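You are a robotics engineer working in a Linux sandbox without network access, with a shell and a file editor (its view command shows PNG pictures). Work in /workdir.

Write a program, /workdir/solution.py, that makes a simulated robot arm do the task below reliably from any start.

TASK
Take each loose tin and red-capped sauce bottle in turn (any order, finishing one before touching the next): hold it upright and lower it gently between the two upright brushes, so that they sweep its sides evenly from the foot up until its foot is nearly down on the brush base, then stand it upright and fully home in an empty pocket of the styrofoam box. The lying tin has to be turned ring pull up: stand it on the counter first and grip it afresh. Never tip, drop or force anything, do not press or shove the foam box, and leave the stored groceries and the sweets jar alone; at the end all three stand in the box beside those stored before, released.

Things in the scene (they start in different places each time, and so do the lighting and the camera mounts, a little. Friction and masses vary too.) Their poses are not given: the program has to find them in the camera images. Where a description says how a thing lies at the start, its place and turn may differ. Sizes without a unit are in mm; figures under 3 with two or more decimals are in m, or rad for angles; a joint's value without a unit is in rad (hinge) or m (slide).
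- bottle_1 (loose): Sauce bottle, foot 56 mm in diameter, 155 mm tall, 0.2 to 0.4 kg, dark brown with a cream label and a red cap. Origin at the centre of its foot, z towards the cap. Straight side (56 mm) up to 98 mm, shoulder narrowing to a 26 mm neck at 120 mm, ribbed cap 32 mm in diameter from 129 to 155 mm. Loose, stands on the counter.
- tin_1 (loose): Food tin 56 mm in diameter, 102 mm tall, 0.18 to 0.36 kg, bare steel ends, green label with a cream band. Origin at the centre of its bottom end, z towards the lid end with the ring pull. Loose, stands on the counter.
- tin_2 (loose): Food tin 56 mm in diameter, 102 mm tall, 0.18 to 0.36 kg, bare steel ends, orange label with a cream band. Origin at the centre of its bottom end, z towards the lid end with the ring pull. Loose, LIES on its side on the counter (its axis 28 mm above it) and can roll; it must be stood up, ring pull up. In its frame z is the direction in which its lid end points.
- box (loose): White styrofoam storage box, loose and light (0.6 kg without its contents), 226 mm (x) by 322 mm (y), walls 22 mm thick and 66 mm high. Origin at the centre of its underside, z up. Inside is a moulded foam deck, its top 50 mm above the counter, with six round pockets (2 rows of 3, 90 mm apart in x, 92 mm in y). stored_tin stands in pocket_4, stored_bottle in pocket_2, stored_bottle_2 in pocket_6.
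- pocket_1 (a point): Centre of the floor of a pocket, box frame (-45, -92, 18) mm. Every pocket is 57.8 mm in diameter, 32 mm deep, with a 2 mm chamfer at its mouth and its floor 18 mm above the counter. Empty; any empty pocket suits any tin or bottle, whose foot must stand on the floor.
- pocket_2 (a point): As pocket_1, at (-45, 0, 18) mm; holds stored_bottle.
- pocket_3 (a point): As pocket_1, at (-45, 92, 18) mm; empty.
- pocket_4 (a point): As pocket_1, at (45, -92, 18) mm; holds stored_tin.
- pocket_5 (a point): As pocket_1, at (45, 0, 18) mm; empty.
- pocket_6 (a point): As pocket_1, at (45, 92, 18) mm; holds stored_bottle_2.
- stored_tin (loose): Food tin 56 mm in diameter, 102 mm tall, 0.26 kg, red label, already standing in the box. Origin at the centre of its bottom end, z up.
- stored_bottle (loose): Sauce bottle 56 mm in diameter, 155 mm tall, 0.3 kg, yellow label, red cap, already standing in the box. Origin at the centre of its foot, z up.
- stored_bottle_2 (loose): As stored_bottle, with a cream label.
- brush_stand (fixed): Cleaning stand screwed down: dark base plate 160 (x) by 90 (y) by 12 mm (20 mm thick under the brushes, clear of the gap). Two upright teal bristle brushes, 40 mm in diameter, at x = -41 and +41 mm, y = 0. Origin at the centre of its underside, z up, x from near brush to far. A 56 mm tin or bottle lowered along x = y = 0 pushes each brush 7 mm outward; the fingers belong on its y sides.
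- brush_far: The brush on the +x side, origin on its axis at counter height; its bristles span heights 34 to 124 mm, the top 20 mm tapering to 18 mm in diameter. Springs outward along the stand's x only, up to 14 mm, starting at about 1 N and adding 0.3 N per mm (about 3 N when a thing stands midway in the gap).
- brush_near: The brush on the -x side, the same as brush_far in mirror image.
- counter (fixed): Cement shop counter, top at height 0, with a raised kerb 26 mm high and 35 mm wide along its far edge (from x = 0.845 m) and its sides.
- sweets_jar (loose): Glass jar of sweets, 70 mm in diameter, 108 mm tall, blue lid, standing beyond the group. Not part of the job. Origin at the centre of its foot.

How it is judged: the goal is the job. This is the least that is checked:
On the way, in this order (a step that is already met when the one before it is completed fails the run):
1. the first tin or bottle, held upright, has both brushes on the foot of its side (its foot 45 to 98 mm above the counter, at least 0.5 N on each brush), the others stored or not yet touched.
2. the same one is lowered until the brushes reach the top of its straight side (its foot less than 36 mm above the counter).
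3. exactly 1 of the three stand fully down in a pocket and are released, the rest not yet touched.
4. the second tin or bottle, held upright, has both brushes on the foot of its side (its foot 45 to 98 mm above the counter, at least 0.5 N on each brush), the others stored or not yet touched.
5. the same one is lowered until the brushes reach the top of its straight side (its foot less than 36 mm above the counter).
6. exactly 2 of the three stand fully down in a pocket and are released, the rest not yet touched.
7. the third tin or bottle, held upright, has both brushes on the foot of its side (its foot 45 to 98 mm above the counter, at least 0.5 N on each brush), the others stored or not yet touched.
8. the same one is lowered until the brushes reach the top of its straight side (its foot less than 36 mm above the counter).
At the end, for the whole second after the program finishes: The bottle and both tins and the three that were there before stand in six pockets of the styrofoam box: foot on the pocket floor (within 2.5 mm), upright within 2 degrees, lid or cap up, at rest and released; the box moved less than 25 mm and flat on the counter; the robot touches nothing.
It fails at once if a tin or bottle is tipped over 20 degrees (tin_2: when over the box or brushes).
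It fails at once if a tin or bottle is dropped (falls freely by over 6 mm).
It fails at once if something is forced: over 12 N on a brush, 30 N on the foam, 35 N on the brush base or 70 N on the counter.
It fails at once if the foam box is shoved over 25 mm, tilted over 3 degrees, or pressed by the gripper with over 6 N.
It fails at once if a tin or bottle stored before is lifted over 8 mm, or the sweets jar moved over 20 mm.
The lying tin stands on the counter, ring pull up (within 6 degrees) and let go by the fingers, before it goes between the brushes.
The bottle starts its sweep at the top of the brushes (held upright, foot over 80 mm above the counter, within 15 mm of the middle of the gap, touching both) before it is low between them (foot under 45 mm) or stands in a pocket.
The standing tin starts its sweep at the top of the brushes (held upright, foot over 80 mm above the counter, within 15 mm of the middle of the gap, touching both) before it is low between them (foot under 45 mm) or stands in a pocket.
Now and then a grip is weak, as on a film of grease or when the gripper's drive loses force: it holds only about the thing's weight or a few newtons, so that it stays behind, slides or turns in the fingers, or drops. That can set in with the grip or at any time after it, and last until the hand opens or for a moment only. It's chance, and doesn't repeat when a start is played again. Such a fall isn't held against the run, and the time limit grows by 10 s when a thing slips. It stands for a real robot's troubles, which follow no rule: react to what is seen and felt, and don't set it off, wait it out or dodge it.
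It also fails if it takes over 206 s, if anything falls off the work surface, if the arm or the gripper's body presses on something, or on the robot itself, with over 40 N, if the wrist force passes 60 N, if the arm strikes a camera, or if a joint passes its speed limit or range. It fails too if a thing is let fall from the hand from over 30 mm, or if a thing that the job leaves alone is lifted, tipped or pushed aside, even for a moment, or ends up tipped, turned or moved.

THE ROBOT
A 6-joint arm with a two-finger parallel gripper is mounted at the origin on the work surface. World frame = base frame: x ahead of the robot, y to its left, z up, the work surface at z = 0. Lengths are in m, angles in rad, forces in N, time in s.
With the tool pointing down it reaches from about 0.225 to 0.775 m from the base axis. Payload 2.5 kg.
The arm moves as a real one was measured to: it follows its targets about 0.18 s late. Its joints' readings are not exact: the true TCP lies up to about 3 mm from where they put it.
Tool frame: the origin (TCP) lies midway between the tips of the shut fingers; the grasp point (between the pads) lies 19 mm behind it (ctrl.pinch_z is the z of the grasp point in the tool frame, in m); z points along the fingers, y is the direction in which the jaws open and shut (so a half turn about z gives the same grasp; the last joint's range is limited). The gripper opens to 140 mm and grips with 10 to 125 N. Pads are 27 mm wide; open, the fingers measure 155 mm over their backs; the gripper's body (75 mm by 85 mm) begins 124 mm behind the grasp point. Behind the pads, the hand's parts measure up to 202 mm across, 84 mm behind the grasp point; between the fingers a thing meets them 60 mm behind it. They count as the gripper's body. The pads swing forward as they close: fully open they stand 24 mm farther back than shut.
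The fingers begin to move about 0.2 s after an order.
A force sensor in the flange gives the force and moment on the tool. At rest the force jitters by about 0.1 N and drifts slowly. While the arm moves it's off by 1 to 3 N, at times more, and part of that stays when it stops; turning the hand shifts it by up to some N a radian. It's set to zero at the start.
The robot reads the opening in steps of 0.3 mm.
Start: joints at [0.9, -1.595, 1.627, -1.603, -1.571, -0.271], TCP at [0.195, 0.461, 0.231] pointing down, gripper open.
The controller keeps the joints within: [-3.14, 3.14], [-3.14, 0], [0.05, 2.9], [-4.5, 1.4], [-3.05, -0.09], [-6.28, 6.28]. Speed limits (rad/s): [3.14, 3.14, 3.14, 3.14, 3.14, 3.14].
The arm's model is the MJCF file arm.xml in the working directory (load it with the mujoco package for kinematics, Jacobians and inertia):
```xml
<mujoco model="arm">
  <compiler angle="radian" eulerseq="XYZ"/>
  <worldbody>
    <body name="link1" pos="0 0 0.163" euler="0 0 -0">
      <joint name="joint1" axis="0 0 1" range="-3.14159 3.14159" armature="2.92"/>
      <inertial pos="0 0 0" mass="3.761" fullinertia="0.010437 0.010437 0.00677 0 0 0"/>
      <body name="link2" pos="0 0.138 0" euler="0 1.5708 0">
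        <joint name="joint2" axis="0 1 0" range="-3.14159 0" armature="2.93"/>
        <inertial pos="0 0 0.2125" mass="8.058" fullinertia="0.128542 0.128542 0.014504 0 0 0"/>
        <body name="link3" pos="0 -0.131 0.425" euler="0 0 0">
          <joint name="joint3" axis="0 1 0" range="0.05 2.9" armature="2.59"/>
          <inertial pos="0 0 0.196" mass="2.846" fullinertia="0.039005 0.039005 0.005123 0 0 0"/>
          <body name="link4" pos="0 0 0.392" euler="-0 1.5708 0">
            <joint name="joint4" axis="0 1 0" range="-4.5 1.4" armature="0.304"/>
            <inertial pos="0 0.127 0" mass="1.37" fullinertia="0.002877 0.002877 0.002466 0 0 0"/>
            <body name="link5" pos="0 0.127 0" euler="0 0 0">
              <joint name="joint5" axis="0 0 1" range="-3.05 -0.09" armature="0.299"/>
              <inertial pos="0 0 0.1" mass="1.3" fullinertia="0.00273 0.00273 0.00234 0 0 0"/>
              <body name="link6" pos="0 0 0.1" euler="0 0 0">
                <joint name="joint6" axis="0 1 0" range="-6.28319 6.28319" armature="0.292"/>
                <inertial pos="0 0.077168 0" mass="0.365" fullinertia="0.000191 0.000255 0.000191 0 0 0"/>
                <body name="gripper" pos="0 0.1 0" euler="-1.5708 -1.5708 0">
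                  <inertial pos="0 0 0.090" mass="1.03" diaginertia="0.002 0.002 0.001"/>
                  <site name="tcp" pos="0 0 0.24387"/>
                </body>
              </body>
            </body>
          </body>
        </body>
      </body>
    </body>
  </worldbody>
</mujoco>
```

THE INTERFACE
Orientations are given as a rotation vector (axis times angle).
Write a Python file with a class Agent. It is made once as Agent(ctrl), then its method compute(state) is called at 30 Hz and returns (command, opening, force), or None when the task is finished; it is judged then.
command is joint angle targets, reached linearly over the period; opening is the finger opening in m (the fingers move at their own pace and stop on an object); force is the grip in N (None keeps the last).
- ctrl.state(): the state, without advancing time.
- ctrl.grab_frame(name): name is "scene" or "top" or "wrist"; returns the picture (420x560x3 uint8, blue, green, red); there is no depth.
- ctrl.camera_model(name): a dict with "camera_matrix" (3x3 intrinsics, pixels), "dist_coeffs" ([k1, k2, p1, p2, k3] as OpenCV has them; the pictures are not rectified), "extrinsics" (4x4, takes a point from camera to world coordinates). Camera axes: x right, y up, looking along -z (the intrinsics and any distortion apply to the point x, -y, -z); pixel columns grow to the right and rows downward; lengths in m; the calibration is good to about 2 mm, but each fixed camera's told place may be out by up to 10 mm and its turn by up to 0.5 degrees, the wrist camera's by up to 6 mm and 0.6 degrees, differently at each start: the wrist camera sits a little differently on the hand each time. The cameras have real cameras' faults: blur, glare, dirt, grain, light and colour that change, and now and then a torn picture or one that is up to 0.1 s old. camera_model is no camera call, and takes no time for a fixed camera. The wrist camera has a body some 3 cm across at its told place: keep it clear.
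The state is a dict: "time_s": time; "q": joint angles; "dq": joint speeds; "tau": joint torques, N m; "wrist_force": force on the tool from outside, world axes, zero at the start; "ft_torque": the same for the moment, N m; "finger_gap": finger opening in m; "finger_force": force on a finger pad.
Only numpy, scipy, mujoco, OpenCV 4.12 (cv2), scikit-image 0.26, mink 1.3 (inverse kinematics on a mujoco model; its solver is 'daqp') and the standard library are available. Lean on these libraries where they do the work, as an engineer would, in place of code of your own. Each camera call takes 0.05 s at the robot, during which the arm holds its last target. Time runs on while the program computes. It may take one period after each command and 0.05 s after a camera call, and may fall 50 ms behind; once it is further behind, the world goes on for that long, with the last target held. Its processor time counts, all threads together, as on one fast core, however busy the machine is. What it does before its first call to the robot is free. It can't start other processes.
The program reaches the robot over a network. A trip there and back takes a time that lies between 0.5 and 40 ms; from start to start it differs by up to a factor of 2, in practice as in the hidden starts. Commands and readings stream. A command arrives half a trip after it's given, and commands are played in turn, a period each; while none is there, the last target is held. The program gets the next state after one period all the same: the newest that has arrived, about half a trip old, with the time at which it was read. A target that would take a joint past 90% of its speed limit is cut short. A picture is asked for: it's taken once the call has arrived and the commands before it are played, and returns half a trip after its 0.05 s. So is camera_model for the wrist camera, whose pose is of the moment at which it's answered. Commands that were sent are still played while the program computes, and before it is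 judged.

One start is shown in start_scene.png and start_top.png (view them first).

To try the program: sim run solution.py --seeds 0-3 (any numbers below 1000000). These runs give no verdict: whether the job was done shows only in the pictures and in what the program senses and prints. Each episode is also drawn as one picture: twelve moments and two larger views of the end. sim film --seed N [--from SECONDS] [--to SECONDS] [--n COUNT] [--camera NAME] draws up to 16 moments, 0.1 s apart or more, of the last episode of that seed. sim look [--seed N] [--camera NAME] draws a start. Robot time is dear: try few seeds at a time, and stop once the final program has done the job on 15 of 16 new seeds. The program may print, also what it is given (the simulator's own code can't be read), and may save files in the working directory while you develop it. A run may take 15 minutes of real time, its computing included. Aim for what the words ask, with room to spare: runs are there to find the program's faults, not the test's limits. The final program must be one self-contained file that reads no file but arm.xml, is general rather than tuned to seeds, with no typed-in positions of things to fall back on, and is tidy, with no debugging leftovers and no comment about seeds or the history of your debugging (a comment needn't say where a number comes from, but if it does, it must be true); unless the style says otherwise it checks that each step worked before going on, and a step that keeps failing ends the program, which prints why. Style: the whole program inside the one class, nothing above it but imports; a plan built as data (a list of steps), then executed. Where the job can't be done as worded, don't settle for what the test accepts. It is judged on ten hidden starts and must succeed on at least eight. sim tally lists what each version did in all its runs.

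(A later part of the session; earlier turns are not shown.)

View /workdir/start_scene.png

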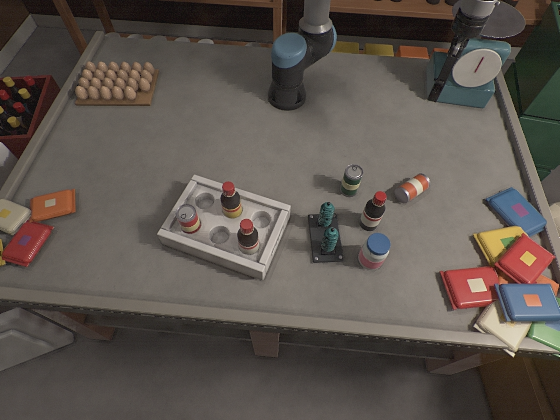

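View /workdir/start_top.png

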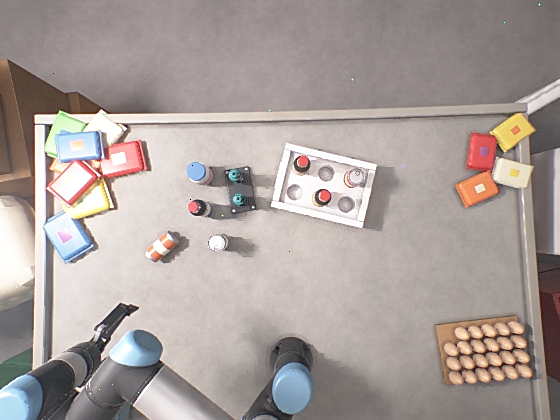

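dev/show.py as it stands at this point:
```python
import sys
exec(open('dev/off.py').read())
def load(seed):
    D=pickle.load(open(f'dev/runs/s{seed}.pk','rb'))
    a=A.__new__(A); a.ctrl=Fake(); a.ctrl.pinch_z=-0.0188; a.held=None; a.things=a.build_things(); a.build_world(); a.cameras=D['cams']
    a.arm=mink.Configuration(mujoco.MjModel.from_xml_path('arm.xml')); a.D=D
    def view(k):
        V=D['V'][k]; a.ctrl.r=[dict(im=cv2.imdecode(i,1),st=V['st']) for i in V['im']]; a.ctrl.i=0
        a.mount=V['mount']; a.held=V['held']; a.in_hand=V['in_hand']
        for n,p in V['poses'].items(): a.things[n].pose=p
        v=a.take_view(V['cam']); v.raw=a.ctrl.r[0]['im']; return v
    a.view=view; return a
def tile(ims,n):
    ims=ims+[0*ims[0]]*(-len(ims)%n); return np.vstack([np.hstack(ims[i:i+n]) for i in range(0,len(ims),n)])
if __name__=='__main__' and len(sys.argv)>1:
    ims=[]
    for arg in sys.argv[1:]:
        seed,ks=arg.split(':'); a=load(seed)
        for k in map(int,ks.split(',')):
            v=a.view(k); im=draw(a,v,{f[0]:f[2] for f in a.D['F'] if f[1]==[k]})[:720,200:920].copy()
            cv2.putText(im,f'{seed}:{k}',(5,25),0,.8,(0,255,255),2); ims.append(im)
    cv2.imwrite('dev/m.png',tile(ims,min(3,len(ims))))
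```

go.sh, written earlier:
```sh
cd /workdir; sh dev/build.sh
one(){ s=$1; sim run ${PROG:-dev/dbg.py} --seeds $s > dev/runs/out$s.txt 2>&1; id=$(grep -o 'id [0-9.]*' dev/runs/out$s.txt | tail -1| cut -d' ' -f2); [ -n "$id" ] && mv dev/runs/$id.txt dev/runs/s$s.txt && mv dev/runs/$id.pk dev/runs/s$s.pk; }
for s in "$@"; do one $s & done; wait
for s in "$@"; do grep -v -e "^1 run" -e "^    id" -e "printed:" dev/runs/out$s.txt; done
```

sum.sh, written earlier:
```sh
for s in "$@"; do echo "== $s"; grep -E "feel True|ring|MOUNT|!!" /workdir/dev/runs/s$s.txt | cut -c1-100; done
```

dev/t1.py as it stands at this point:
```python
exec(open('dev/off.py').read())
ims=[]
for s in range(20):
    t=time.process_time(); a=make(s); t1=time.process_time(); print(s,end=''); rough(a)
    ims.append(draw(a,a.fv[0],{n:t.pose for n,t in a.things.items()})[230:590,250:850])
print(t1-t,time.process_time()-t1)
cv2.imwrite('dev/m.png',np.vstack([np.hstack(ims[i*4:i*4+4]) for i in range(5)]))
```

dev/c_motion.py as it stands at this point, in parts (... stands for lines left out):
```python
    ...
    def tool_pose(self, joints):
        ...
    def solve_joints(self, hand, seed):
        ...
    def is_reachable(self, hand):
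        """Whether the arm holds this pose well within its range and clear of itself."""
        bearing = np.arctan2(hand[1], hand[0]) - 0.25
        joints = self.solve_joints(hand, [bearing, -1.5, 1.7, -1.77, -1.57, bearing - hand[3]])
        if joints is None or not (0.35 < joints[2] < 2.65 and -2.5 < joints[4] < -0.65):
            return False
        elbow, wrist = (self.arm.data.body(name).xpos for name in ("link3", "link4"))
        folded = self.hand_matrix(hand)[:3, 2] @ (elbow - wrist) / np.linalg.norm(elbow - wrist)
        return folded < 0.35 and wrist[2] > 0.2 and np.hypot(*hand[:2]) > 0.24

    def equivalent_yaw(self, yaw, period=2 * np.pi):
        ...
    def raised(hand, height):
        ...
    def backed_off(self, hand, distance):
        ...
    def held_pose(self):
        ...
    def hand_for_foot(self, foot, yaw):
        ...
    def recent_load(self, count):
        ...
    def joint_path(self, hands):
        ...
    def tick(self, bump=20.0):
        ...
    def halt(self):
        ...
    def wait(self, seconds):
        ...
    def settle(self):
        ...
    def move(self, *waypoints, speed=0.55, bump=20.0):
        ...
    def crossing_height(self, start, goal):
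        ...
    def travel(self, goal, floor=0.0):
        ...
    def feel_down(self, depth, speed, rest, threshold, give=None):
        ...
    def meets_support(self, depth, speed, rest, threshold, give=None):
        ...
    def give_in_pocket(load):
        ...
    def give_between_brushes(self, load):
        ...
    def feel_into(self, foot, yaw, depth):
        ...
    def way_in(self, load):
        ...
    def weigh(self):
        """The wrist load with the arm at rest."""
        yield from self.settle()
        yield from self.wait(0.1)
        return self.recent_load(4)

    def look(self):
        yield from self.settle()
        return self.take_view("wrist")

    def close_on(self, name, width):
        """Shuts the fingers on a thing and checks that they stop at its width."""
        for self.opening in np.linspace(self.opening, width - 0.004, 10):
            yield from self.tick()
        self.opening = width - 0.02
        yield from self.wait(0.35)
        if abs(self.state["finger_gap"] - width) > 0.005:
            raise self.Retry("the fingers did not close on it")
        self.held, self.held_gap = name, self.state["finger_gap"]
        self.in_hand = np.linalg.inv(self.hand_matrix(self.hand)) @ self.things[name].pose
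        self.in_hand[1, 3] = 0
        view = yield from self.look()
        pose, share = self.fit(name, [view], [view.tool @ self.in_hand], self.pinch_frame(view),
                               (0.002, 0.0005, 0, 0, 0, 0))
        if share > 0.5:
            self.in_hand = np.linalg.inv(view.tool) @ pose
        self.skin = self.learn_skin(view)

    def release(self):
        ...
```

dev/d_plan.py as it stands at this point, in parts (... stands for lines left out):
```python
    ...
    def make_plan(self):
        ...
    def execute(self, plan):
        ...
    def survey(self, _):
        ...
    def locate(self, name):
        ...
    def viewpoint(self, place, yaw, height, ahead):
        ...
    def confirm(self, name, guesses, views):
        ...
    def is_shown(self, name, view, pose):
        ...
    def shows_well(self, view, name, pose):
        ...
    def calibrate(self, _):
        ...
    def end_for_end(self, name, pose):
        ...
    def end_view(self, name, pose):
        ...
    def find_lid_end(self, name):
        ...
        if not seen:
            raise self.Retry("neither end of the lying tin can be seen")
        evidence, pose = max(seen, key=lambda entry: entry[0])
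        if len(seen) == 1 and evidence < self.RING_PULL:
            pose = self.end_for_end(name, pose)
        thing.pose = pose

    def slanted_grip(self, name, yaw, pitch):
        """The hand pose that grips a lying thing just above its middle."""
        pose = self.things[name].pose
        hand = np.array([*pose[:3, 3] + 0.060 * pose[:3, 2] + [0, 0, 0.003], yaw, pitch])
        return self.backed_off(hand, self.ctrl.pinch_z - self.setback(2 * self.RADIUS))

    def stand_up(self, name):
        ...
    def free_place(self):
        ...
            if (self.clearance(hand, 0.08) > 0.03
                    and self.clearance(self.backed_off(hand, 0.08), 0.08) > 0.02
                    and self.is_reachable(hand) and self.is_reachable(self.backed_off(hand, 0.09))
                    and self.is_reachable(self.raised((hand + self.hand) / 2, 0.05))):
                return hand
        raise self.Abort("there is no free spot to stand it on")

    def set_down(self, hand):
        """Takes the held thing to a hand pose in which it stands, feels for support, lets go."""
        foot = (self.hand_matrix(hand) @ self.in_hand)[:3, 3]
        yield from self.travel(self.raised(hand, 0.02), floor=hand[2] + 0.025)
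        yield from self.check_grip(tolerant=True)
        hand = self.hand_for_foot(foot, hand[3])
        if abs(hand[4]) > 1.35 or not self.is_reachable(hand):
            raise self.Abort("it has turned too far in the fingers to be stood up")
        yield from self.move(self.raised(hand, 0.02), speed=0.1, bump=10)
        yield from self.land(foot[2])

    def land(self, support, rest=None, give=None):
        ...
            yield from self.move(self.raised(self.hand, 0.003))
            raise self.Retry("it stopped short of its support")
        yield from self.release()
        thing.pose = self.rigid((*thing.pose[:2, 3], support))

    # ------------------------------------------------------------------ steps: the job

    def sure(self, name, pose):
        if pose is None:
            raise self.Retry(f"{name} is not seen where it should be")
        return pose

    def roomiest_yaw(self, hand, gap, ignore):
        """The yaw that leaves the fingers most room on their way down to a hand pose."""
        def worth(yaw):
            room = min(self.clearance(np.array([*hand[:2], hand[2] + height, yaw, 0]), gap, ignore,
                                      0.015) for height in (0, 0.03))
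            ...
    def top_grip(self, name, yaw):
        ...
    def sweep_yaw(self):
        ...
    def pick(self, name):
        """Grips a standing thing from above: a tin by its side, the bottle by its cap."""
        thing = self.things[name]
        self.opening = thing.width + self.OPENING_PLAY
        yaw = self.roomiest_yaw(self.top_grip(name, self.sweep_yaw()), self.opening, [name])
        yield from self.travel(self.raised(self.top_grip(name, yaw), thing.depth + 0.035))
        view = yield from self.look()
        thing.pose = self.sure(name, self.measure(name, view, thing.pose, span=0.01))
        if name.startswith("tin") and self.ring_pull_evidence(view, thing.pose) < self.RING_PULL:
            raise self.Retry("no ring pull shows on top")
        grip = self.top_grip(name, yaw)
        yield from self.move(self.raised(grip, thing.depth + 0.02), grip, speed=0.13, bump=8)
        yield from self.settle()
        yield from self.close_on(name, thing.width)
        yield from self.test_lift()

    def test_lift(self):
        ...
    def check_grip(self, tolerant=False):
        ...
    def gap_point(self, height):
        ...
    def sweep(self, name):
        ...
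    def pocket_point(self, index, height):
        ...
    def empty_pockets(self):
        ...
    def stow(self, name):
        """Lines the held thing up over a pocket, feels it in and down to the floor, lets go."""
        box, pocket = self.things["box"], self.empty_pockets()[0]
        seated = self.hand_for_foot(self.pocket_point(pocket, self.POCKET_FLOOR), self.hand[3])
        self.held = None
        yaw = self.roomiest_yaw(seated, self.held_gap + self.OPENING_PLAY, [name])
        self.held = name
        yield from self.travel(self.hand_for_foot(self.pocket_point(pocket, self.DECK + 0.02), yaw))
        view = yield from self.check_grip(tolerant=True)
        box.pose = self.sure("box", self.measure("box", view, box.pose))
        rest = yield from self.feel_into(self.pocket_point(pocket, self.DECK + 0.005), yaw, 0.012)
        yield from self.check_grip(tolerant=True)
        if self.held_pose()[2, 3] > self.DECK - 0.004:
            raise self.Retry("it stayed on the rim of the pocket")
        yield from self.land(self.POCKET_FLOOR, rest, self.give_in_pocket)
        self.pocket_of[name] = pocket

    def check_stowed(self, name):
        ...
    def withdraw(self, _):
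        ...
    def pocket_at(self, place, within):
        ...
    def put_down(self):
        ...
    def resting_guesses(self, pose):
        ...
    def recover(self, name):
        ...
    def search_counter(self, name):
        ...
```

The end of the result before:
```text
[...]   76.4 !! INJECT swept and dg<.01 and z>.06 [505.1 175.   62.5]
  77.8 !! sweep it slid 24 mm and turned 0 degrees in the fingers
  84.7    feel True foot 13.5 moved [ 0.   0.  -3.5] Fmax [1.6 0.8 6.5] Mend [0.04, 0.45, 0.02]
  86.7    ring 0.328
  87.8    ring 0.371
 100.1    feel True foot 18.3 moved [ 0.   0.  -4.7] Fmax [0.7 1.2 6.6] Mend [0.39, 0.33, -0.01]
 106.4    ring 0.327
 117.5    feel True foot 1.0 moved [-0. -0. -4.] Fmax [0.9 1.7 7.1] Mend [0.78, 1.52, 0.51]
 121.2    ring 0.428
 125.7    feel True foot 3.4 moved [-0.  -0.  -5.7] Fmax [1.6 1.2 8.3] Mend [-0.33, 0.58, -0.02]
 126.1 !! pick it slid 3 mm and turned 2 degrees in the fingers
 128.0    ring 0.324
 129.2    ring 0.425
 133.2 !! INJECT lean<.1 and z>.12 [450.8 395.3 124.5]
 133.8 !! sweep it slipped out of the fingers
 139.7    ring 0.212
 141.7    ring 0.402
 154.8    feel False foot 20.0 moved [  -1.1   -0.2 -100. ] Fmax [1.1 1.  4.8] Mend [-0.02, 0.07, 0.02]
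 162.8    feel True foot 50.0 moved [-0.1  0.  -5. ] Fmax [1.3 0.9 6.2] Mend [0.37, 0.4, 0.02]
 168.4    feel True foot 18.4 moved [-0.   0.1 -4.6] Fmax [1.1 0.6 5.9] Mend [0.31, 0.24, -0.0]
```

```bash
cd /workdir; awk '$1>39' dev/runs/s3.txt | cut -c1-120; awk '$1>140 && $1<166' dev/runs/s5.txt | cut -c1-120; grep "fit box" dev/runs/s5.txt;  k=$(awk '$1>39 && $2=="fit"' dev/runs/s3.txt | grep -o '\[[0-9]*\]' | tr -d '[]' | sort -u | paste -sd,); k5=$(awk '$1>141 && $1<166 && $2=="fit"' dev/runs/s5.txt | grep -o '\[[0-9]*\]' | tr -d '[]' | sort -u | paste -sd,); python dev/show.py 3:$k 5:$k5
```

View /workdir/dev/m.png

```text
  39.3 !! INJECT dg<.01 and z<.07 [532.5  -7.5  69.4]
  39.9 !! sweep it slipped out of the fingers
  39.9 recover bottle_1 [532.9  -7.3 179.  -16.7   0. ]
  41.5    fit bottle_1 [19] [528.7 -11.4  12. ] yaw 0.0 share 0.20 col 0.08
  47.4    fit bottle_1 [22] [565.6  82.7  28. ] yaw 70.0 share 0.75 col 0.90
  47.4 stand_up bottle_1 [478.3 127.  260.   14.9   0. ]
  47.4 !! stand_up there is no room to grip it where it lies
 141.7    fit tin_2 [57] [451.6 402.8   0. ] yaw 0.0 share 0.75 col 0.63
 141.7    ring 0.402
 143.3 close_on tin_2 [451.6 402.8  57.3  11.    0. ]
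 144.0    fit tin_2 [58] [451.8 402.9   0.4] yaw -0.0 share 0.78 col 0.71
 144.9    inhand [ -0.    0.1 -24.7] 0.0 -> [ -0.    0.1 -24.7] 0.0 like 1.00
 144.9 sweep tin_2 [451.6 402.8  69.3  11.    0. ]
 147.3    inhand [ -0.    0.1 -24.7] 0.0 -> [ -0.    0.1 -24.7] 0.0 like 0.96
 149.9    feel False foot 120.0 moved [ 0.  0. -9.] Fmax [0.7 0.7 1.1] Mend [0.02, 0.01, 0.0]
 154.8    feel False foot 20.0 moved [  -1.1   -0.2 -100. ] Fmax [1.1 1.  4.8] Mend [-0.02, 0.07, 0.02]
 154.9    inhand [ -0.    0.1 -24.7] 0.0 -> [ -0.    0.1 -24.7] 0.0 like 0.93
 157.2    inhand [ -0.    0.1 -24.7] 0.0 -> [ -0.    0.1 -24.7] 0.0 like 0.96
 157.2 stow tin_2 [504.2 174.9 197.3  11.   -0. ]
 160.7    inhand [ -0.    0.1 -24.7] 0.0 -> [ -0.    0.1 -24.2] 0.0 like 0.89
 160.7    fit box [63] [ 500.3 -258.7    0. ] yaw 0.6 share 0.72 col 0.23
 162.8    feel True foot 50.0 moved [-0.1  0.  -5. ] Fmax [1.3 0.9 6.2] Mend [0.37, 0.4, 0.02]
 165.8    feel False foot 43.0 moved [  0.   0. -12.] Fmax [0.7 0.7 0.9] Mend [0.02, 0.04, 0.01]
 165.8    inhand [ -0.    0.1 -24.7] 0.0 -> [ -0.    0.1 -24.2] 0.0 like 0.89
   4.8    fit box [2] [ 505.6 -261.7   -0. ] yaw 0.3 share 0.66 col 0.61
   7.2    fit box [4] [ 499.3 -264.3   -0. ] yaw 0.4 share 0.80 col 0.44
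  10.8    fit box [5] [ 504.3 -254.9   -0. ] yaw 0.5 share 0.60 col 0.59
  13.0    fit box [6] [ 505.9 -261.4   -0. ] yaw 0.2 share 0.55 col 0.65
  13.0    fit box [3, 4, 5, 6] [ 501.3 -259.8   -0.5] yaw 0.6 share 0.79 col 0.62
  52.7    fit box [24] [ 501.  -260.8    0. ] yaw 0.6 share 0.80 col 0.66
  94.2    fit box [38] [ 502.3 -259.7    0. ] yaw 0.8 share 0.69 col 0.41
 160.7    fit box [63] [ 500.3 -258.7    0. ] yaw 0.6 share 0.72 col 0.23
```

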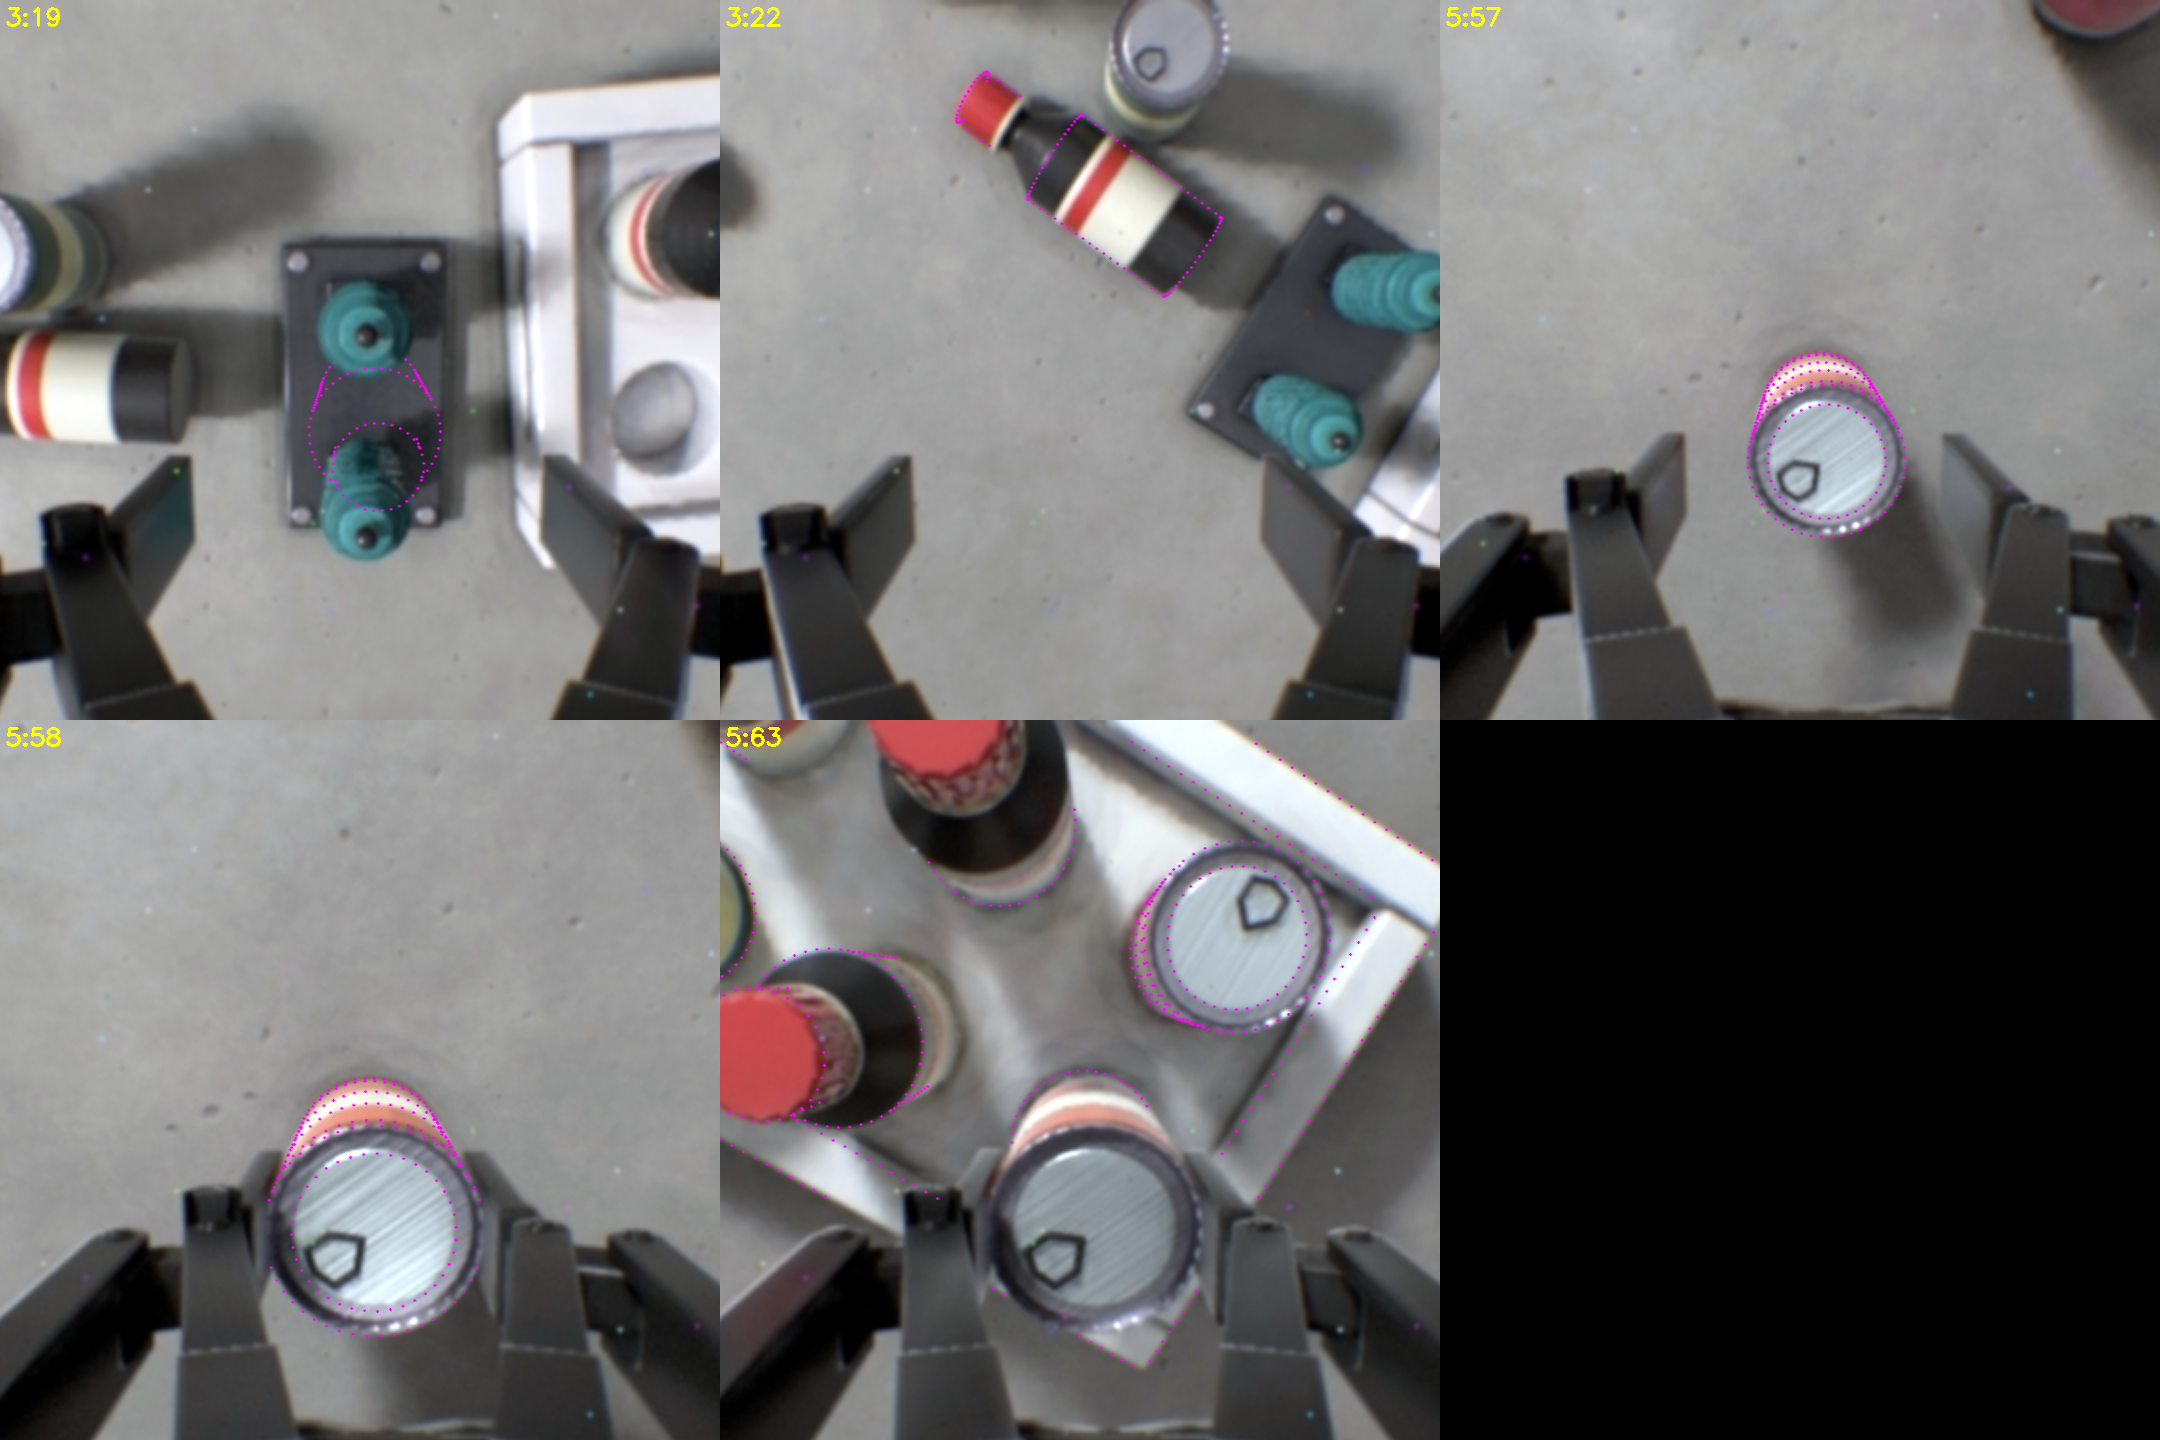

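```bash
cd /workdir; cat > dev/t7.py <<'E'
import sys,pickle,numpy as np
np.set_printoptions(precision=1,suppress=True)
for s in sys.argv[1:]:
    D=pickle.load(open(f'dev/runs/s{s}.pk','rb')); B=[f for f in D['F'] if f[0]=='box']; cal=[f for f in B if len(f[1])>1][0][2]; out=''
    for f in B:
        V=D['V'][f[1][0]]
        if V['held']:
            pk={'bottle_1':(.045,0),'tin_1':(-.045,.092),'tin_2':(-.045,-.092)}[V['held']]; P=np.array([*pk,.05,1])
            yaw=V['st']['q'][0]-V['st']['q'][5]; d=((f[2]-cal)@P)[:2]*1000
            out+=' | %s tool-xy %s'%(V['held'],np.array([[np.cos(yaw),np.sin(yaw)],[-np.sin(yaw),np.cos(yaw)]])@d)
    print(s,out)
E
python dev/t7.py 0 1 4 5 6 9 12 17; grep -h "feel.*foot 43" dev/runs/s{0,4,6,9,12,17}.txt | cut -c1-130
```

```text
0  | bottle_1 tool-xy [-1.4 -3.2] | tin_1 tool-xy [ 1.2 -1.3] | tin_2 tool-xy [-0.7  0.9]
1  | bottle_1 tool-xy [-0.3 -1.6] | tin_1 tool-xy [ 1.2 -1.1] | tin_2 tool-xy [-0.8  1.7]
4  | bottle_1 tool-xy [-0.6 -1.5] | tin_1 tool-xy [ 0.9 -1.2] | tin_2 tool-xy [ 0.8 -2.9]
5  | bottle_1 tool-xy [-0.4 -1. ] | tin_1 tool-xy [ 0.6 -0.4] | tin_2 tool-xy [-0.3  1.4]
6  | bottle_1 tool-xy [ 0.2 -1.5] | tin_1 tool-xy [ 1.4 -0.9] | tin_2 tool-xy [-0.5  0.7]
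9  | bottle_1 tool-xy [ 0.1 -1.2] | tin_1 tool-xy [0.3 0.5] | tin_2 tool-xy [-1.5 -0.1]
12  | bottle_1 tool-xy [-0.  -0.4] | tin_1 tool-xy [-0.2 -1.7] | tin_2 tool-xy [ 2.3 -1.4]
17  | bottle_1 tool-xy [-0.1 -0.6] | tin_1 tool-xy [ 0.7 -0.7] | tin_2 tool-xy [-0.2  1.1]
  41.3    feel False foot 43.0 moved [  0.   0. -12.] Fmax [0.6 0.8 0.6] Mend [0.37, -0.05, -0.02]
  69.2    feel False foot 43.0 moved [  0.   0. -12.] Fmax [0.8 0.8 0.7] Mend [0.0, 0.02, 0.01]
 114.2    feel False foot 43.0 moved [  0.   0. -12.] Fmax [0.7 1.1 0.7] Mend [-0.03, 0.01, -0.0]
  34.7    feel False foot 43.0 moved [  0.   0. -12.] Fmax [0.5 0.9 0.7]
  58.8    feel False foot 43.0 moved [  0.   0. -12.] Fmax [0.6 0.9 0.8]
 114.2    feel False foot 43.0 moved [  0.   0. -12.] Fmax [0.8 0.7 0.7]
  37.4    feel False foot 43.0 moved [  0.   0. -12.] Fmax [0.6 0.8 0.6]
  61.0    feel False foot 43.0 moved [  0.   0. -12.] Fmax [1.2 0.7 0.8]
 113.8    feel False foot 43.0 moved [  0.   0. -12.] Fmax [0.7 0.8 0.7]
  41.5    feel False foot 43.0 moved [  0.   0. -12.] Fmax [0.7 0.5 0.7] Mend [-0.01, -0.01, 0.01]
  69.1    feel False foot 43.0 moved [  0.   0. -12.] Fmax [1.  0.9 0.7] Mend [-0.01, 0.0, -0.0]
 136.6    feel False foot 43.0 moved [  0.   0. -12.] Fmax [0.7 0.7 0.6] Mend [-0.01, 0.01, -0.0]
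  34.6    feel False foot 43.0 moved [  0.   0. -12.] Fmax [0.7 0.6 0.7]
  59.1    feel False foot 43.0 moved [  0.   0. -12.] Fmax [0.8 0.7 0.9]
 103.2    feel False foot 43.0 moved [  0.   0. -12.] Fmax [0.8 0.9 0.8]
  55.3    feel False foot 43.0 moved [  0.   0. -12.] Fmax [0.5 0.9 0.8] Mend [0.01, 0.0, -0.01]
  82.8    feel False foot 43.0 moved [  0.   0. -12.] Fmax [0.8 0.6 0.8] Mend [-0.0, -0.01, 0.01]
 131.1    feel False foot 43.0 moved [  0.   0. -12.] Fmax [0.8 0.8 0.5] Mend [0.01, -0.01, -0.01]
```

```bash
cd /workdir; cat > dev/t8.py <<'E'
exec(open('dev/off.py').read())
a=make(2); v=a.fv[1]
im=cv2.resize((v.picture/2*255).clip(0,255).astype('u1')[0:140,380:560],None,fx=6,fy=6,interpolation=cv2.INTER_CUBIC)
for x in np.arange(-.1,.31,.1):
  for y in np.arange(.4,.91,.1):
    u=(a.project(v,np.array([x,y,0]))-[380,0])*6; cv2.circle(im,tuple(u.astype(int)),3,(0,0,255),-1); cv2.putText(im,'%.1f,%.1f'%(x,y),tuple(u.astype(int)),0,.45,(0,255,255),1)
for z in np.arange(0,.36,.05):
  for x,y in ((.1,.6),(.1,.8),(0,.7)):
    u=(a.project(v,np.array([x,y,z]))-[380,0])*6; cv2.circle(im,tuple(u.astype(int)),4,(255,0,255),-1)
cv2.imwrite('dev/m.png',im)
E
python dev/t8.py
```

View /workdir/dev/m.png

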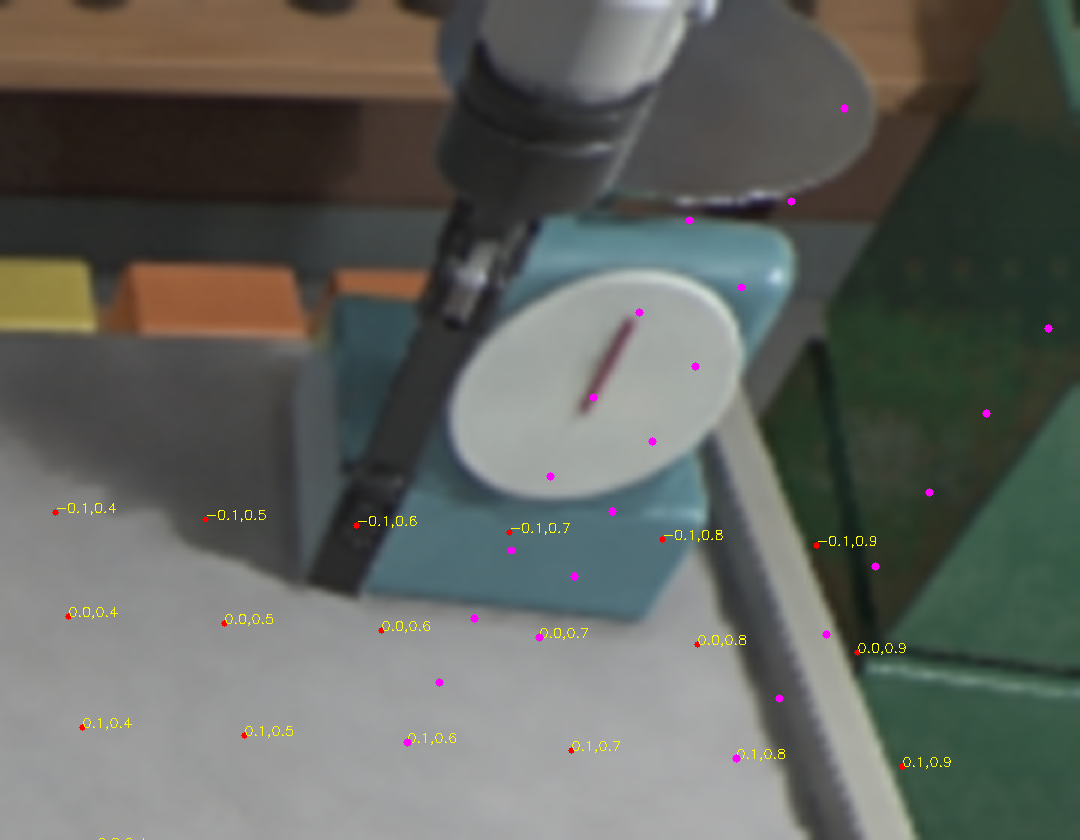

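```bash
cd /workdir; python - <<'E'
p='dev/c_motion.py'; s=open(p).read()
s=s.replace('''        elbow, wrist = (self.arm.data.body(name).xpos for name in ("link3", "link4"))
        folded = self.hand_matrix(hand)[:3, 2] @ (elbow - wrist) / np.linalg.norm(elbow - wrist)
        return folded < 0.35 and wrist[2] > 0.2 and np.hypot(*hand[:2]) > 0.24
''','''        elbow, *wrist = (self.arm.data.body(f"link{index}").xpos for index in (3, 4, 5, 6))
        forearm = (elbow - wrist[0]) / np.linalg.norm(elbow - wrist[0])
        in_back_corner = any(x < 0.1 and abs(y) > 0.46 for x, y, _ in wrist)
        return (self.hand_matrix(hand)[:3, 2] @ forearm < 0.35 and wrist[0][2] > 0.2
                and np.hypot(*hand[:2]) > 0.24 and not in_back_corner)
''').replace('"""Whether the arm holds this pose well within its range and clear of itself."""','"""Whether the arm holds this pose well within range, clear of itself and of the back corners."""')
open(p,'w').write(s)

p='dev/d_plan.py'; s=open(p).read()
i=s.index('    def slanted_grip'); j=s.index('    def set_down')
s=s[:i]+'''    def slanted_grip(self, name, along, yaw, pitch):
        """The hand pose that grips a lying thing at a distance along it from its foot."""
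        pose = self.things[name].pose
        hand = np.array([*pose[:3, 3] + along * pose[:3, 2] + [0, 0, 0.003], yaw, pitch])
        return self.backed_off(hand, self.ctrl.pinch_z - self.setback(2 * self.RADIUS))

    def choose_slanted_grip(self, name):
        """Where along it, at what yaw and pitch and with what opening to grip a lying thing."""
        thing = self.things[name]
        heading = np.arctan2(thing.pose[1, 2], thing.pose[0, 2])
        options = []
        for along, slant, side, play in itertools.product(
                (0.06, 0.04, 0.08), np.radians(range(15, 50, 5)), (1, -1), (1, 0.6)):
            if (thing.height - along) * np.sin(slant) + thing.width / 2 * np.cos(slant) > 0.055:
                continue  # its top end would meet the gripper's body
            yaw = self.equivalent_yaw(heading + (side < 0) * np.pi)
            grip = self.slanted_grip(name, along, yaw, side * slant)
            gap = 2 * self.RADIUS + play * self.OPENING_PLAY
            room = min(self.clearance(self.backed_off(grip, distance), gap, [name], 0.012)
                       for distance in (0, 0.025, 0.05, 0.075))
            worth = (100 * room + 2 * play - abs(slant - 0.7) - 25 * abs(along - 0.06)
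                     - 0.1 * abs(yaw - self.hand[3]))
            if room > 0.003:
                options.append((worth, along, grip, gap))
        for _, along, grip, gap in sorted(options, key=lambda option: -option[0]):
            if self.is_reachable(grip) and self.is_reachable(self.backed_off(grip, 0.075)):
                return along, grip, gap
        raise self.Abort("there is no room to grip it where it lies")

    def stand_up(self, name):
        """Grips a lying thing aslant from its top end, turns it upright and sets it down."""
        thing = self.things[name]
        if self.lean(thing.pose) < 1:
            return
        self.opening = 2 * self.RADIUS + self.OPENING_PLAY
        if name.startswith("tin"):
            yield from self.find_lid_end(name)
        along, grip, self.opening = self.choose_slanted_grip(name)
        yield from self.travel(self.backed_off(grip, 0.075))
        self.remeasure(name, (yield from self.look()))
        heading = np.arctan2(thing.pose[1, 2], thing.pose[0, 2])
        grip = self.slanted_grip(name, along, self.equivalent_yaw(heading, np.pi), grip[4])
        yield from self.move(self.backed_off(grip, 0.07), grip, speed=0.12, bump=8)
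        yield from self.close_on(name, 2 * self.RADIUS)
        yield from self.test_lift()
        yield from self.set_down(self.free_place())
        yield from self.move(self.backed_off(self.hand, 0.08), speed=0.25)

    def free_place(self):
        """The hand pose that stands the held thing on a roomy spot of the counter nearby.

        Neither the spot nor the way there comes near the brushes or the box.
        """
        centre = self.centre_frame(self.held, self.held_pose())[:2, 3]
        spots = centre + self.grid((0.36, 0.36, 0, 0, 0, 0), (0.04, 1))[:, :2]
        reach = np.linalg.norm(spots, axis=1)
        usable = (spots[:, 0] > 0.25) & (np.abs(spots[:, 1]) < 0.48) & (reach > 0.33) & (reach < 0.68)
        for name, room in (("stand", 0.17), ("box", 0.28)):
            apart = np.linalg.norm(np.linspace(centre, spots, 12) - self.things[name].pose[:2, 3], axis=2)
            usable &= (apart[-1] > room) & (apart.min(axis=0) > np.minimum(apart[0], room) - 0.02)
        options = sorted(itertools.product(spots[usable], np.pi / 4 * np.arange(-3, 5)),
                         key=lambda option: np.linalg.norm(option[0] - centre) + 0.08 * abs(option[1]))
        for spot, turn in options:
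            hand = self.hand_for_foot(np.append(spot, 0), self.equivalent_yaw(self.hand[3] + turn))
            way = (hand, self.backed_off(hand, 0.09), self.raised((hand + self.hand) / 2, 0.05))
            if (self.clearance(hand, 0.08) > 0.03 and self.clearance(way[1], 0.08) > 0.02
                    and all(map(self.is_reachable, way))):
                return hand
        raise self.Abort("there is no free spot to stand it on")

'''+s[j:]
s=s.replace('''    def sure(self, name, pose):
        if pose is None:
            raise self.Retry(f"{name} is not seen where it should be")
        return pose
''','''    def remeasure(self, name, view):
        pose = self.measure(name, view, self.things[name].pose, span=0.01)
        if pose is None:
            raise self.Retry("it is not seen where it should be")
        self.things[name].pose = pose
''').replace("thing.pose = self.sure(name, self.measure(name, view, thing.pose, span=0.01))","self.remeasure(name, view)")
s=s.replace('''        yield from self.settle()
        yield from self.close_on(name, thing.width)''','''        yield from self.close_on(name, thing.width)''')
s=s.replace('''        box.pose = self.sure("box", self.measure("box", view, box.pose))
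''','''        pose = self.measure("box", view, box.pose, span=0.01)
        if pose is not None and np.linalg.norm((pose - box.pose) @ [*self.POCKETS[pocket], 0, 1]) > 0.004:
            box.pose = pose  # it has moved; otherwise the pose from several views is the better one
''')
open(p,'w').write(s)
p='dev/c_motion.py'; s=open(p).read()
s=s.replace('''that they stop at its width."""
''','''that they stop at its width."""
        yield from self.settle()
''')
open(p,'w').write(s)
E
sed -i 's/feel.\*foot 20.0|/feel.*foot (20|43).0|/' dev/sum.sh
time sh dev/go.sh 11 18 19 7; sh dev/sum.sh 11 18 19 7
```

```text
seed 11: ran (131.37 s, 2.62 s of it while the program computed)
  peaks (forces smoothed over 0.04 s; joint_speed as a share of its limit): {'wrist_N': 8.99, 'joint_speed': 0.67}
    Done: all three were swept and stand in the box.
seed 11 drawn, picture: /workdir/pics/film_41_11.png
seed 18: ran (130.76 s, 2.54 s of it while the program computed)
  peaks (forces smoothed over 0.04 s; joint_speed as a share of its limit): {'wrist_N': 9.45, 'joint_speed': 0.68}
    Done: all three were swept and stand in the box.
seed 18 drawn, picture: /workdir/pics/film_43_18.png
seed 19: ran (123.99 s, 2.51 s of it while the program computed)
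  peaks (forces smoothed over 0.04 s; joint_speed as a share of its limit): {'wrist_N': 10.07, 'joint_speed': 0.66}
    Done: all three were swept and stand in the box.
seed 19 drawn, picture: /workdir/pics/film_40_19.png
seed 7: ran (124.12 s, 2.5 s of it while the program computed)
  peaks (forces smoothed over 0.04 s; joint_speed as a share of its limit): {'wrist_N': 10.55, 'joint_speed': 0.66}
    Done: all three were swept and stand in the box.
seed 7 drawn, picture: /workdir/pics/film_42_7.png
== 11
  13.8    MOUNT [-1.4  3.7  5.9] [0.07, 0.46, -0.02]
  15.9    ring 0.287
  37.7    feel False foot 20.0 moved [  -0.   -0. -100.] Fmax [0.8 1.2 6.4] Mend [0.0, 0.04, -0.03]
  46.6    feel False foot 43.0 moved [  0.   0. -12.] Fmax [0.8 0.6 0.7] Mend [-0.01, 0.0, -0.01]
  49.1    feel True foot 18.6 moved [ 0.   0.1 -4.4] Fmax [0.6 2.5 7.8] Mend [0.74, 0.27, -0.01]
  53.5    ring 0.300
  66.3    feel False foot 20.0 moved [  -0.7   -0.1 -100. ] Fmax [1.9 1.  5. ] Mend [0.0, 0.04, 0.01]
  74.4    feel False foot 43.0 moved [  0.   0. -12.] Fmax [0.8 0.5 0.7] Mend [0.0, 0.01, -0.01]
  77.2    feel True foot 17.8 moved [ 0.   0.  -5.2] Fmax [0.9 1.6 8.3] Mend [0.41, 0.37, -0.02]
  82.4    ring 0.182
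  94.6    feel True foot 1.3 moved [ 0.   0.  -3.7] Fmax [1.3 0.7 5.6] Mend [0.92, 0.79, 0.34]
  98.6    ring 0.306
 112.0    feel False foot 20.0 moved [  -0.8   -0.1 -100. ] Fmax [1.2 1.  5. ] Mend [-0.01, 0.05, -0.01]
 119.8    feel True foot 49.8 moved [-0.  -0.  -5.2] Fmax [1.2 1.6 6.6] Mend [0.48, 0.31, 0.01]
 121.7    feel True foot 50.0 moved [-0.  0. -5.] Fmax [0.8 1.  5.7] Mend [0.29, 0.15, -0.01]
 124.7    feel False foot 43.0 moved [  0.   0. -12.] Fmax [0.6 0.5 1.1] Mend [-0.0, 0.0, 0.01]
 127.3    feel True foot 18.1 moved [ 0.   0.  -4.9] Fmax [0.5 1.3 6.7] Mend [0.42, 0.13, -0.01]
== 18
  13.6    MOUNT [-1.9  4.4  0.3] [-0.03, 0.0, -0.25]
  19.6    ring 0.215
  37.4    feel False foot 20.0 moved [   0.    0. -100.] Fmax [0.8 0.9 5.6] Mend [0.01, 0.03, 0.01]
  46.5    feel False foot 43.0 moved [  0.   0. -12.] Fmax [0.8 0.8 0.7] Mend [-0.01, -0.01, -0.01]
  49.0    feel True foot 18.7 moved [-0.   0.2 -4.3] Fmax [0.8 1.5 6.4] Mend [0.65, 0.26, -0.0]
  53.8    ring 0.308
  66.7    feel False foot 20.0 moved [  -0.4   -0.1 -100. ] Fmax [1.8 1.  4.7] Mend [-0.06, 0.03, 0.01]
  74.9    feel False foot 43.0 moved [  0.   0. -12.] Fmax [0.6 0.6 0.5] Mend [-0.0, 0.01, -0.0]
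  77.5    feel True foot 18.2 moved [ 0.   0.  -4.8] Fmax [0.7 1.3 7.5] Mend [0.42, 0.37, -0.0]
  81.8    ring 0.002
  84.7    ring 0.077
  95.8    feel True foot 1.1 moved [-0.   0.  -3.9] Fmax [1.5 1.8 8.1] Mend [1.32, 1.26, 0.55]
  99.9    ring 0.179
 113.0    feel False foot 20.0 moved [  -0.8   -0.2 -100. ] Fmax [1.1 1.1 4.5] Mend [-0.01, 0.06, 0.0]
 121.1    feel True foot 49.9 moved [-0.1  0.1 -5.1] Fmax [1.6 0.6 3.9] Mend [0.39, 0.38, 0.02]
 124.1    feel False foot 43.0 moved [  0.   0. -12.] Fmax [0.6 1.1 1. ] Mend [0.3, 0.01, 0.01]
 126.7    feel True foot 18.5 moved [-0.   0.4 -4.5] Fmax [0.7 3.5 6.7] Mend [1.24, 0.2, -0.01]
== 19
  12.8    MOUNT [1.9 2.  3.2] [-0.37, -0.15, 0.19]
  14.8    ring 0.310
  33.6    feel False foot 20.0 moved [  -0.   -0. -100.] Fmax [1.  1.2 6. ] Mend [-0.0, 0.06, 0.03]
  42.7    feel False foot 43.0 moved [  0.   0. -12.] Fmax [0.7 0.6 0.6] Mend [-0.1, -0.08, -0.0]
  45.1    feel True foot 18.9 moved [ 0.   0.1 -4.1] Fmax [1.1 0.9 6.8] Mend [0.43, 0.25, 0.03]
  49.6    ring 0.347
  62.3    feel False foot 20.0 moved [  -0.7   -0.1 -100. ] Fmax [1.3 1.  5. ] Mend [0.02, 0.05, -0.01]
  70.4    feel False foot 43.0 moved [  0.   0. -12.] Fmax [0.9 0.5 1. ] Mend [-0.0, 0.0, 0.0]
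  73.1    feel True foot 18.0 moved [ 0. -0. -5.] Fmax [1.6 0.9 7.2] Mend [0.2, 0.44, -0.01]
  78.4    ring 0.129
  91.2    feel True foot 1.1 moved [-0.  -0.  -3.9] Fmax [0.7 1.7 8.2] Mend [1.0, 1.63, 0.47]
  95.0    ring 0.281
 108.3    feel False foot 20.0 moved [  -0.5   -0.1 -100. ] Fmax [1.6 1.1 4.5] Mend [0.03, 0.05, -0.01]
 117.4    feel False foot 43.0 moved [  0.   0. -12.] Fmax [0.6 0.7 0.6] Mend [0.02, 0.04, -0.01]
 120.0    feel True foot 18.7 moved [-0.1  0.2 -4.3] Fmax [2.4 2.8 7.5] Mend [0.82, 0.83, -0.01]
== 7
  12.5    MOUNT [ 1.8 -0.3  2. ] [0.29, 0.15, -0.22]
  16.0    ring 0.212
  33.8    feel False foot 20.0 moved [  -0.1   -0.  -100. ] Fmax [1.  1.3 5.4] Mend [0.0, 0.07, 0.0]
  42.3    feel False foot 43.0 moved [  0.   0. -12.] Fmax [0.9 1.7 0.8] Mend [-0.35, 0.1, 0.0]
  44.9    feel True foot 18.3 moved [ 0.  -0.1 -4.7] Fmax [1.6 1.4 7.6] Mend [0.17, 0.69, 0.01]
  48.5    ring 0.320
  61.5    feel False foot 20.0 moved [  -0.3   -0.  -100. ] Fmax [1.1 1.2 5.3] Mend [0.04, 0.04, -0.01]
  69.3    feel False foot 43.0 moved [  0.   0. -12.] Fmax [1.4 0.4 0.6] Mend [0.01, -0.27, -0.01]
  72.0    feel True foot 17.8 moved [ 0.1  0.  -5.2] Fmax [1.3 1.4 8.8] Mend [0.37, 0.44, -0.03]
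  77.8    ring 0.136
  90.1    feel True foot 1.0 moved [-0.  0. -4.] Fmax [0.8 2.2 8.8] Mend [1.07, 1.72, 0.51]
  93.8    ring 0.356
 107.0    feel False foot 20.0 moved [  -0.4   -0.1 -100. ] Fmax [1. 1. 5.] Mend [0.04, 0.06, -0.01]
 114.5    feel True foot 50.1 moved [ 0.  -0.1 -4.9] Fmax [1.5 0.8 7. ] Mend [0.26, 0.38, 0.01]
 117.5    feel False foot 43.0 moved [  0.   0. -12.] Fmax [0.7 0.7 1. ] Mend [-0.04, 0.01, -0.01]
 120.1    feel True foot 18.5 moved [ 0.1 -0.  -4.5] Fmax [0.6 1.5 6.9] Mend [0.32, 0.28, -0.02]

real	5m15.137s
user	0m0.286s
sys	0m0.091s
```

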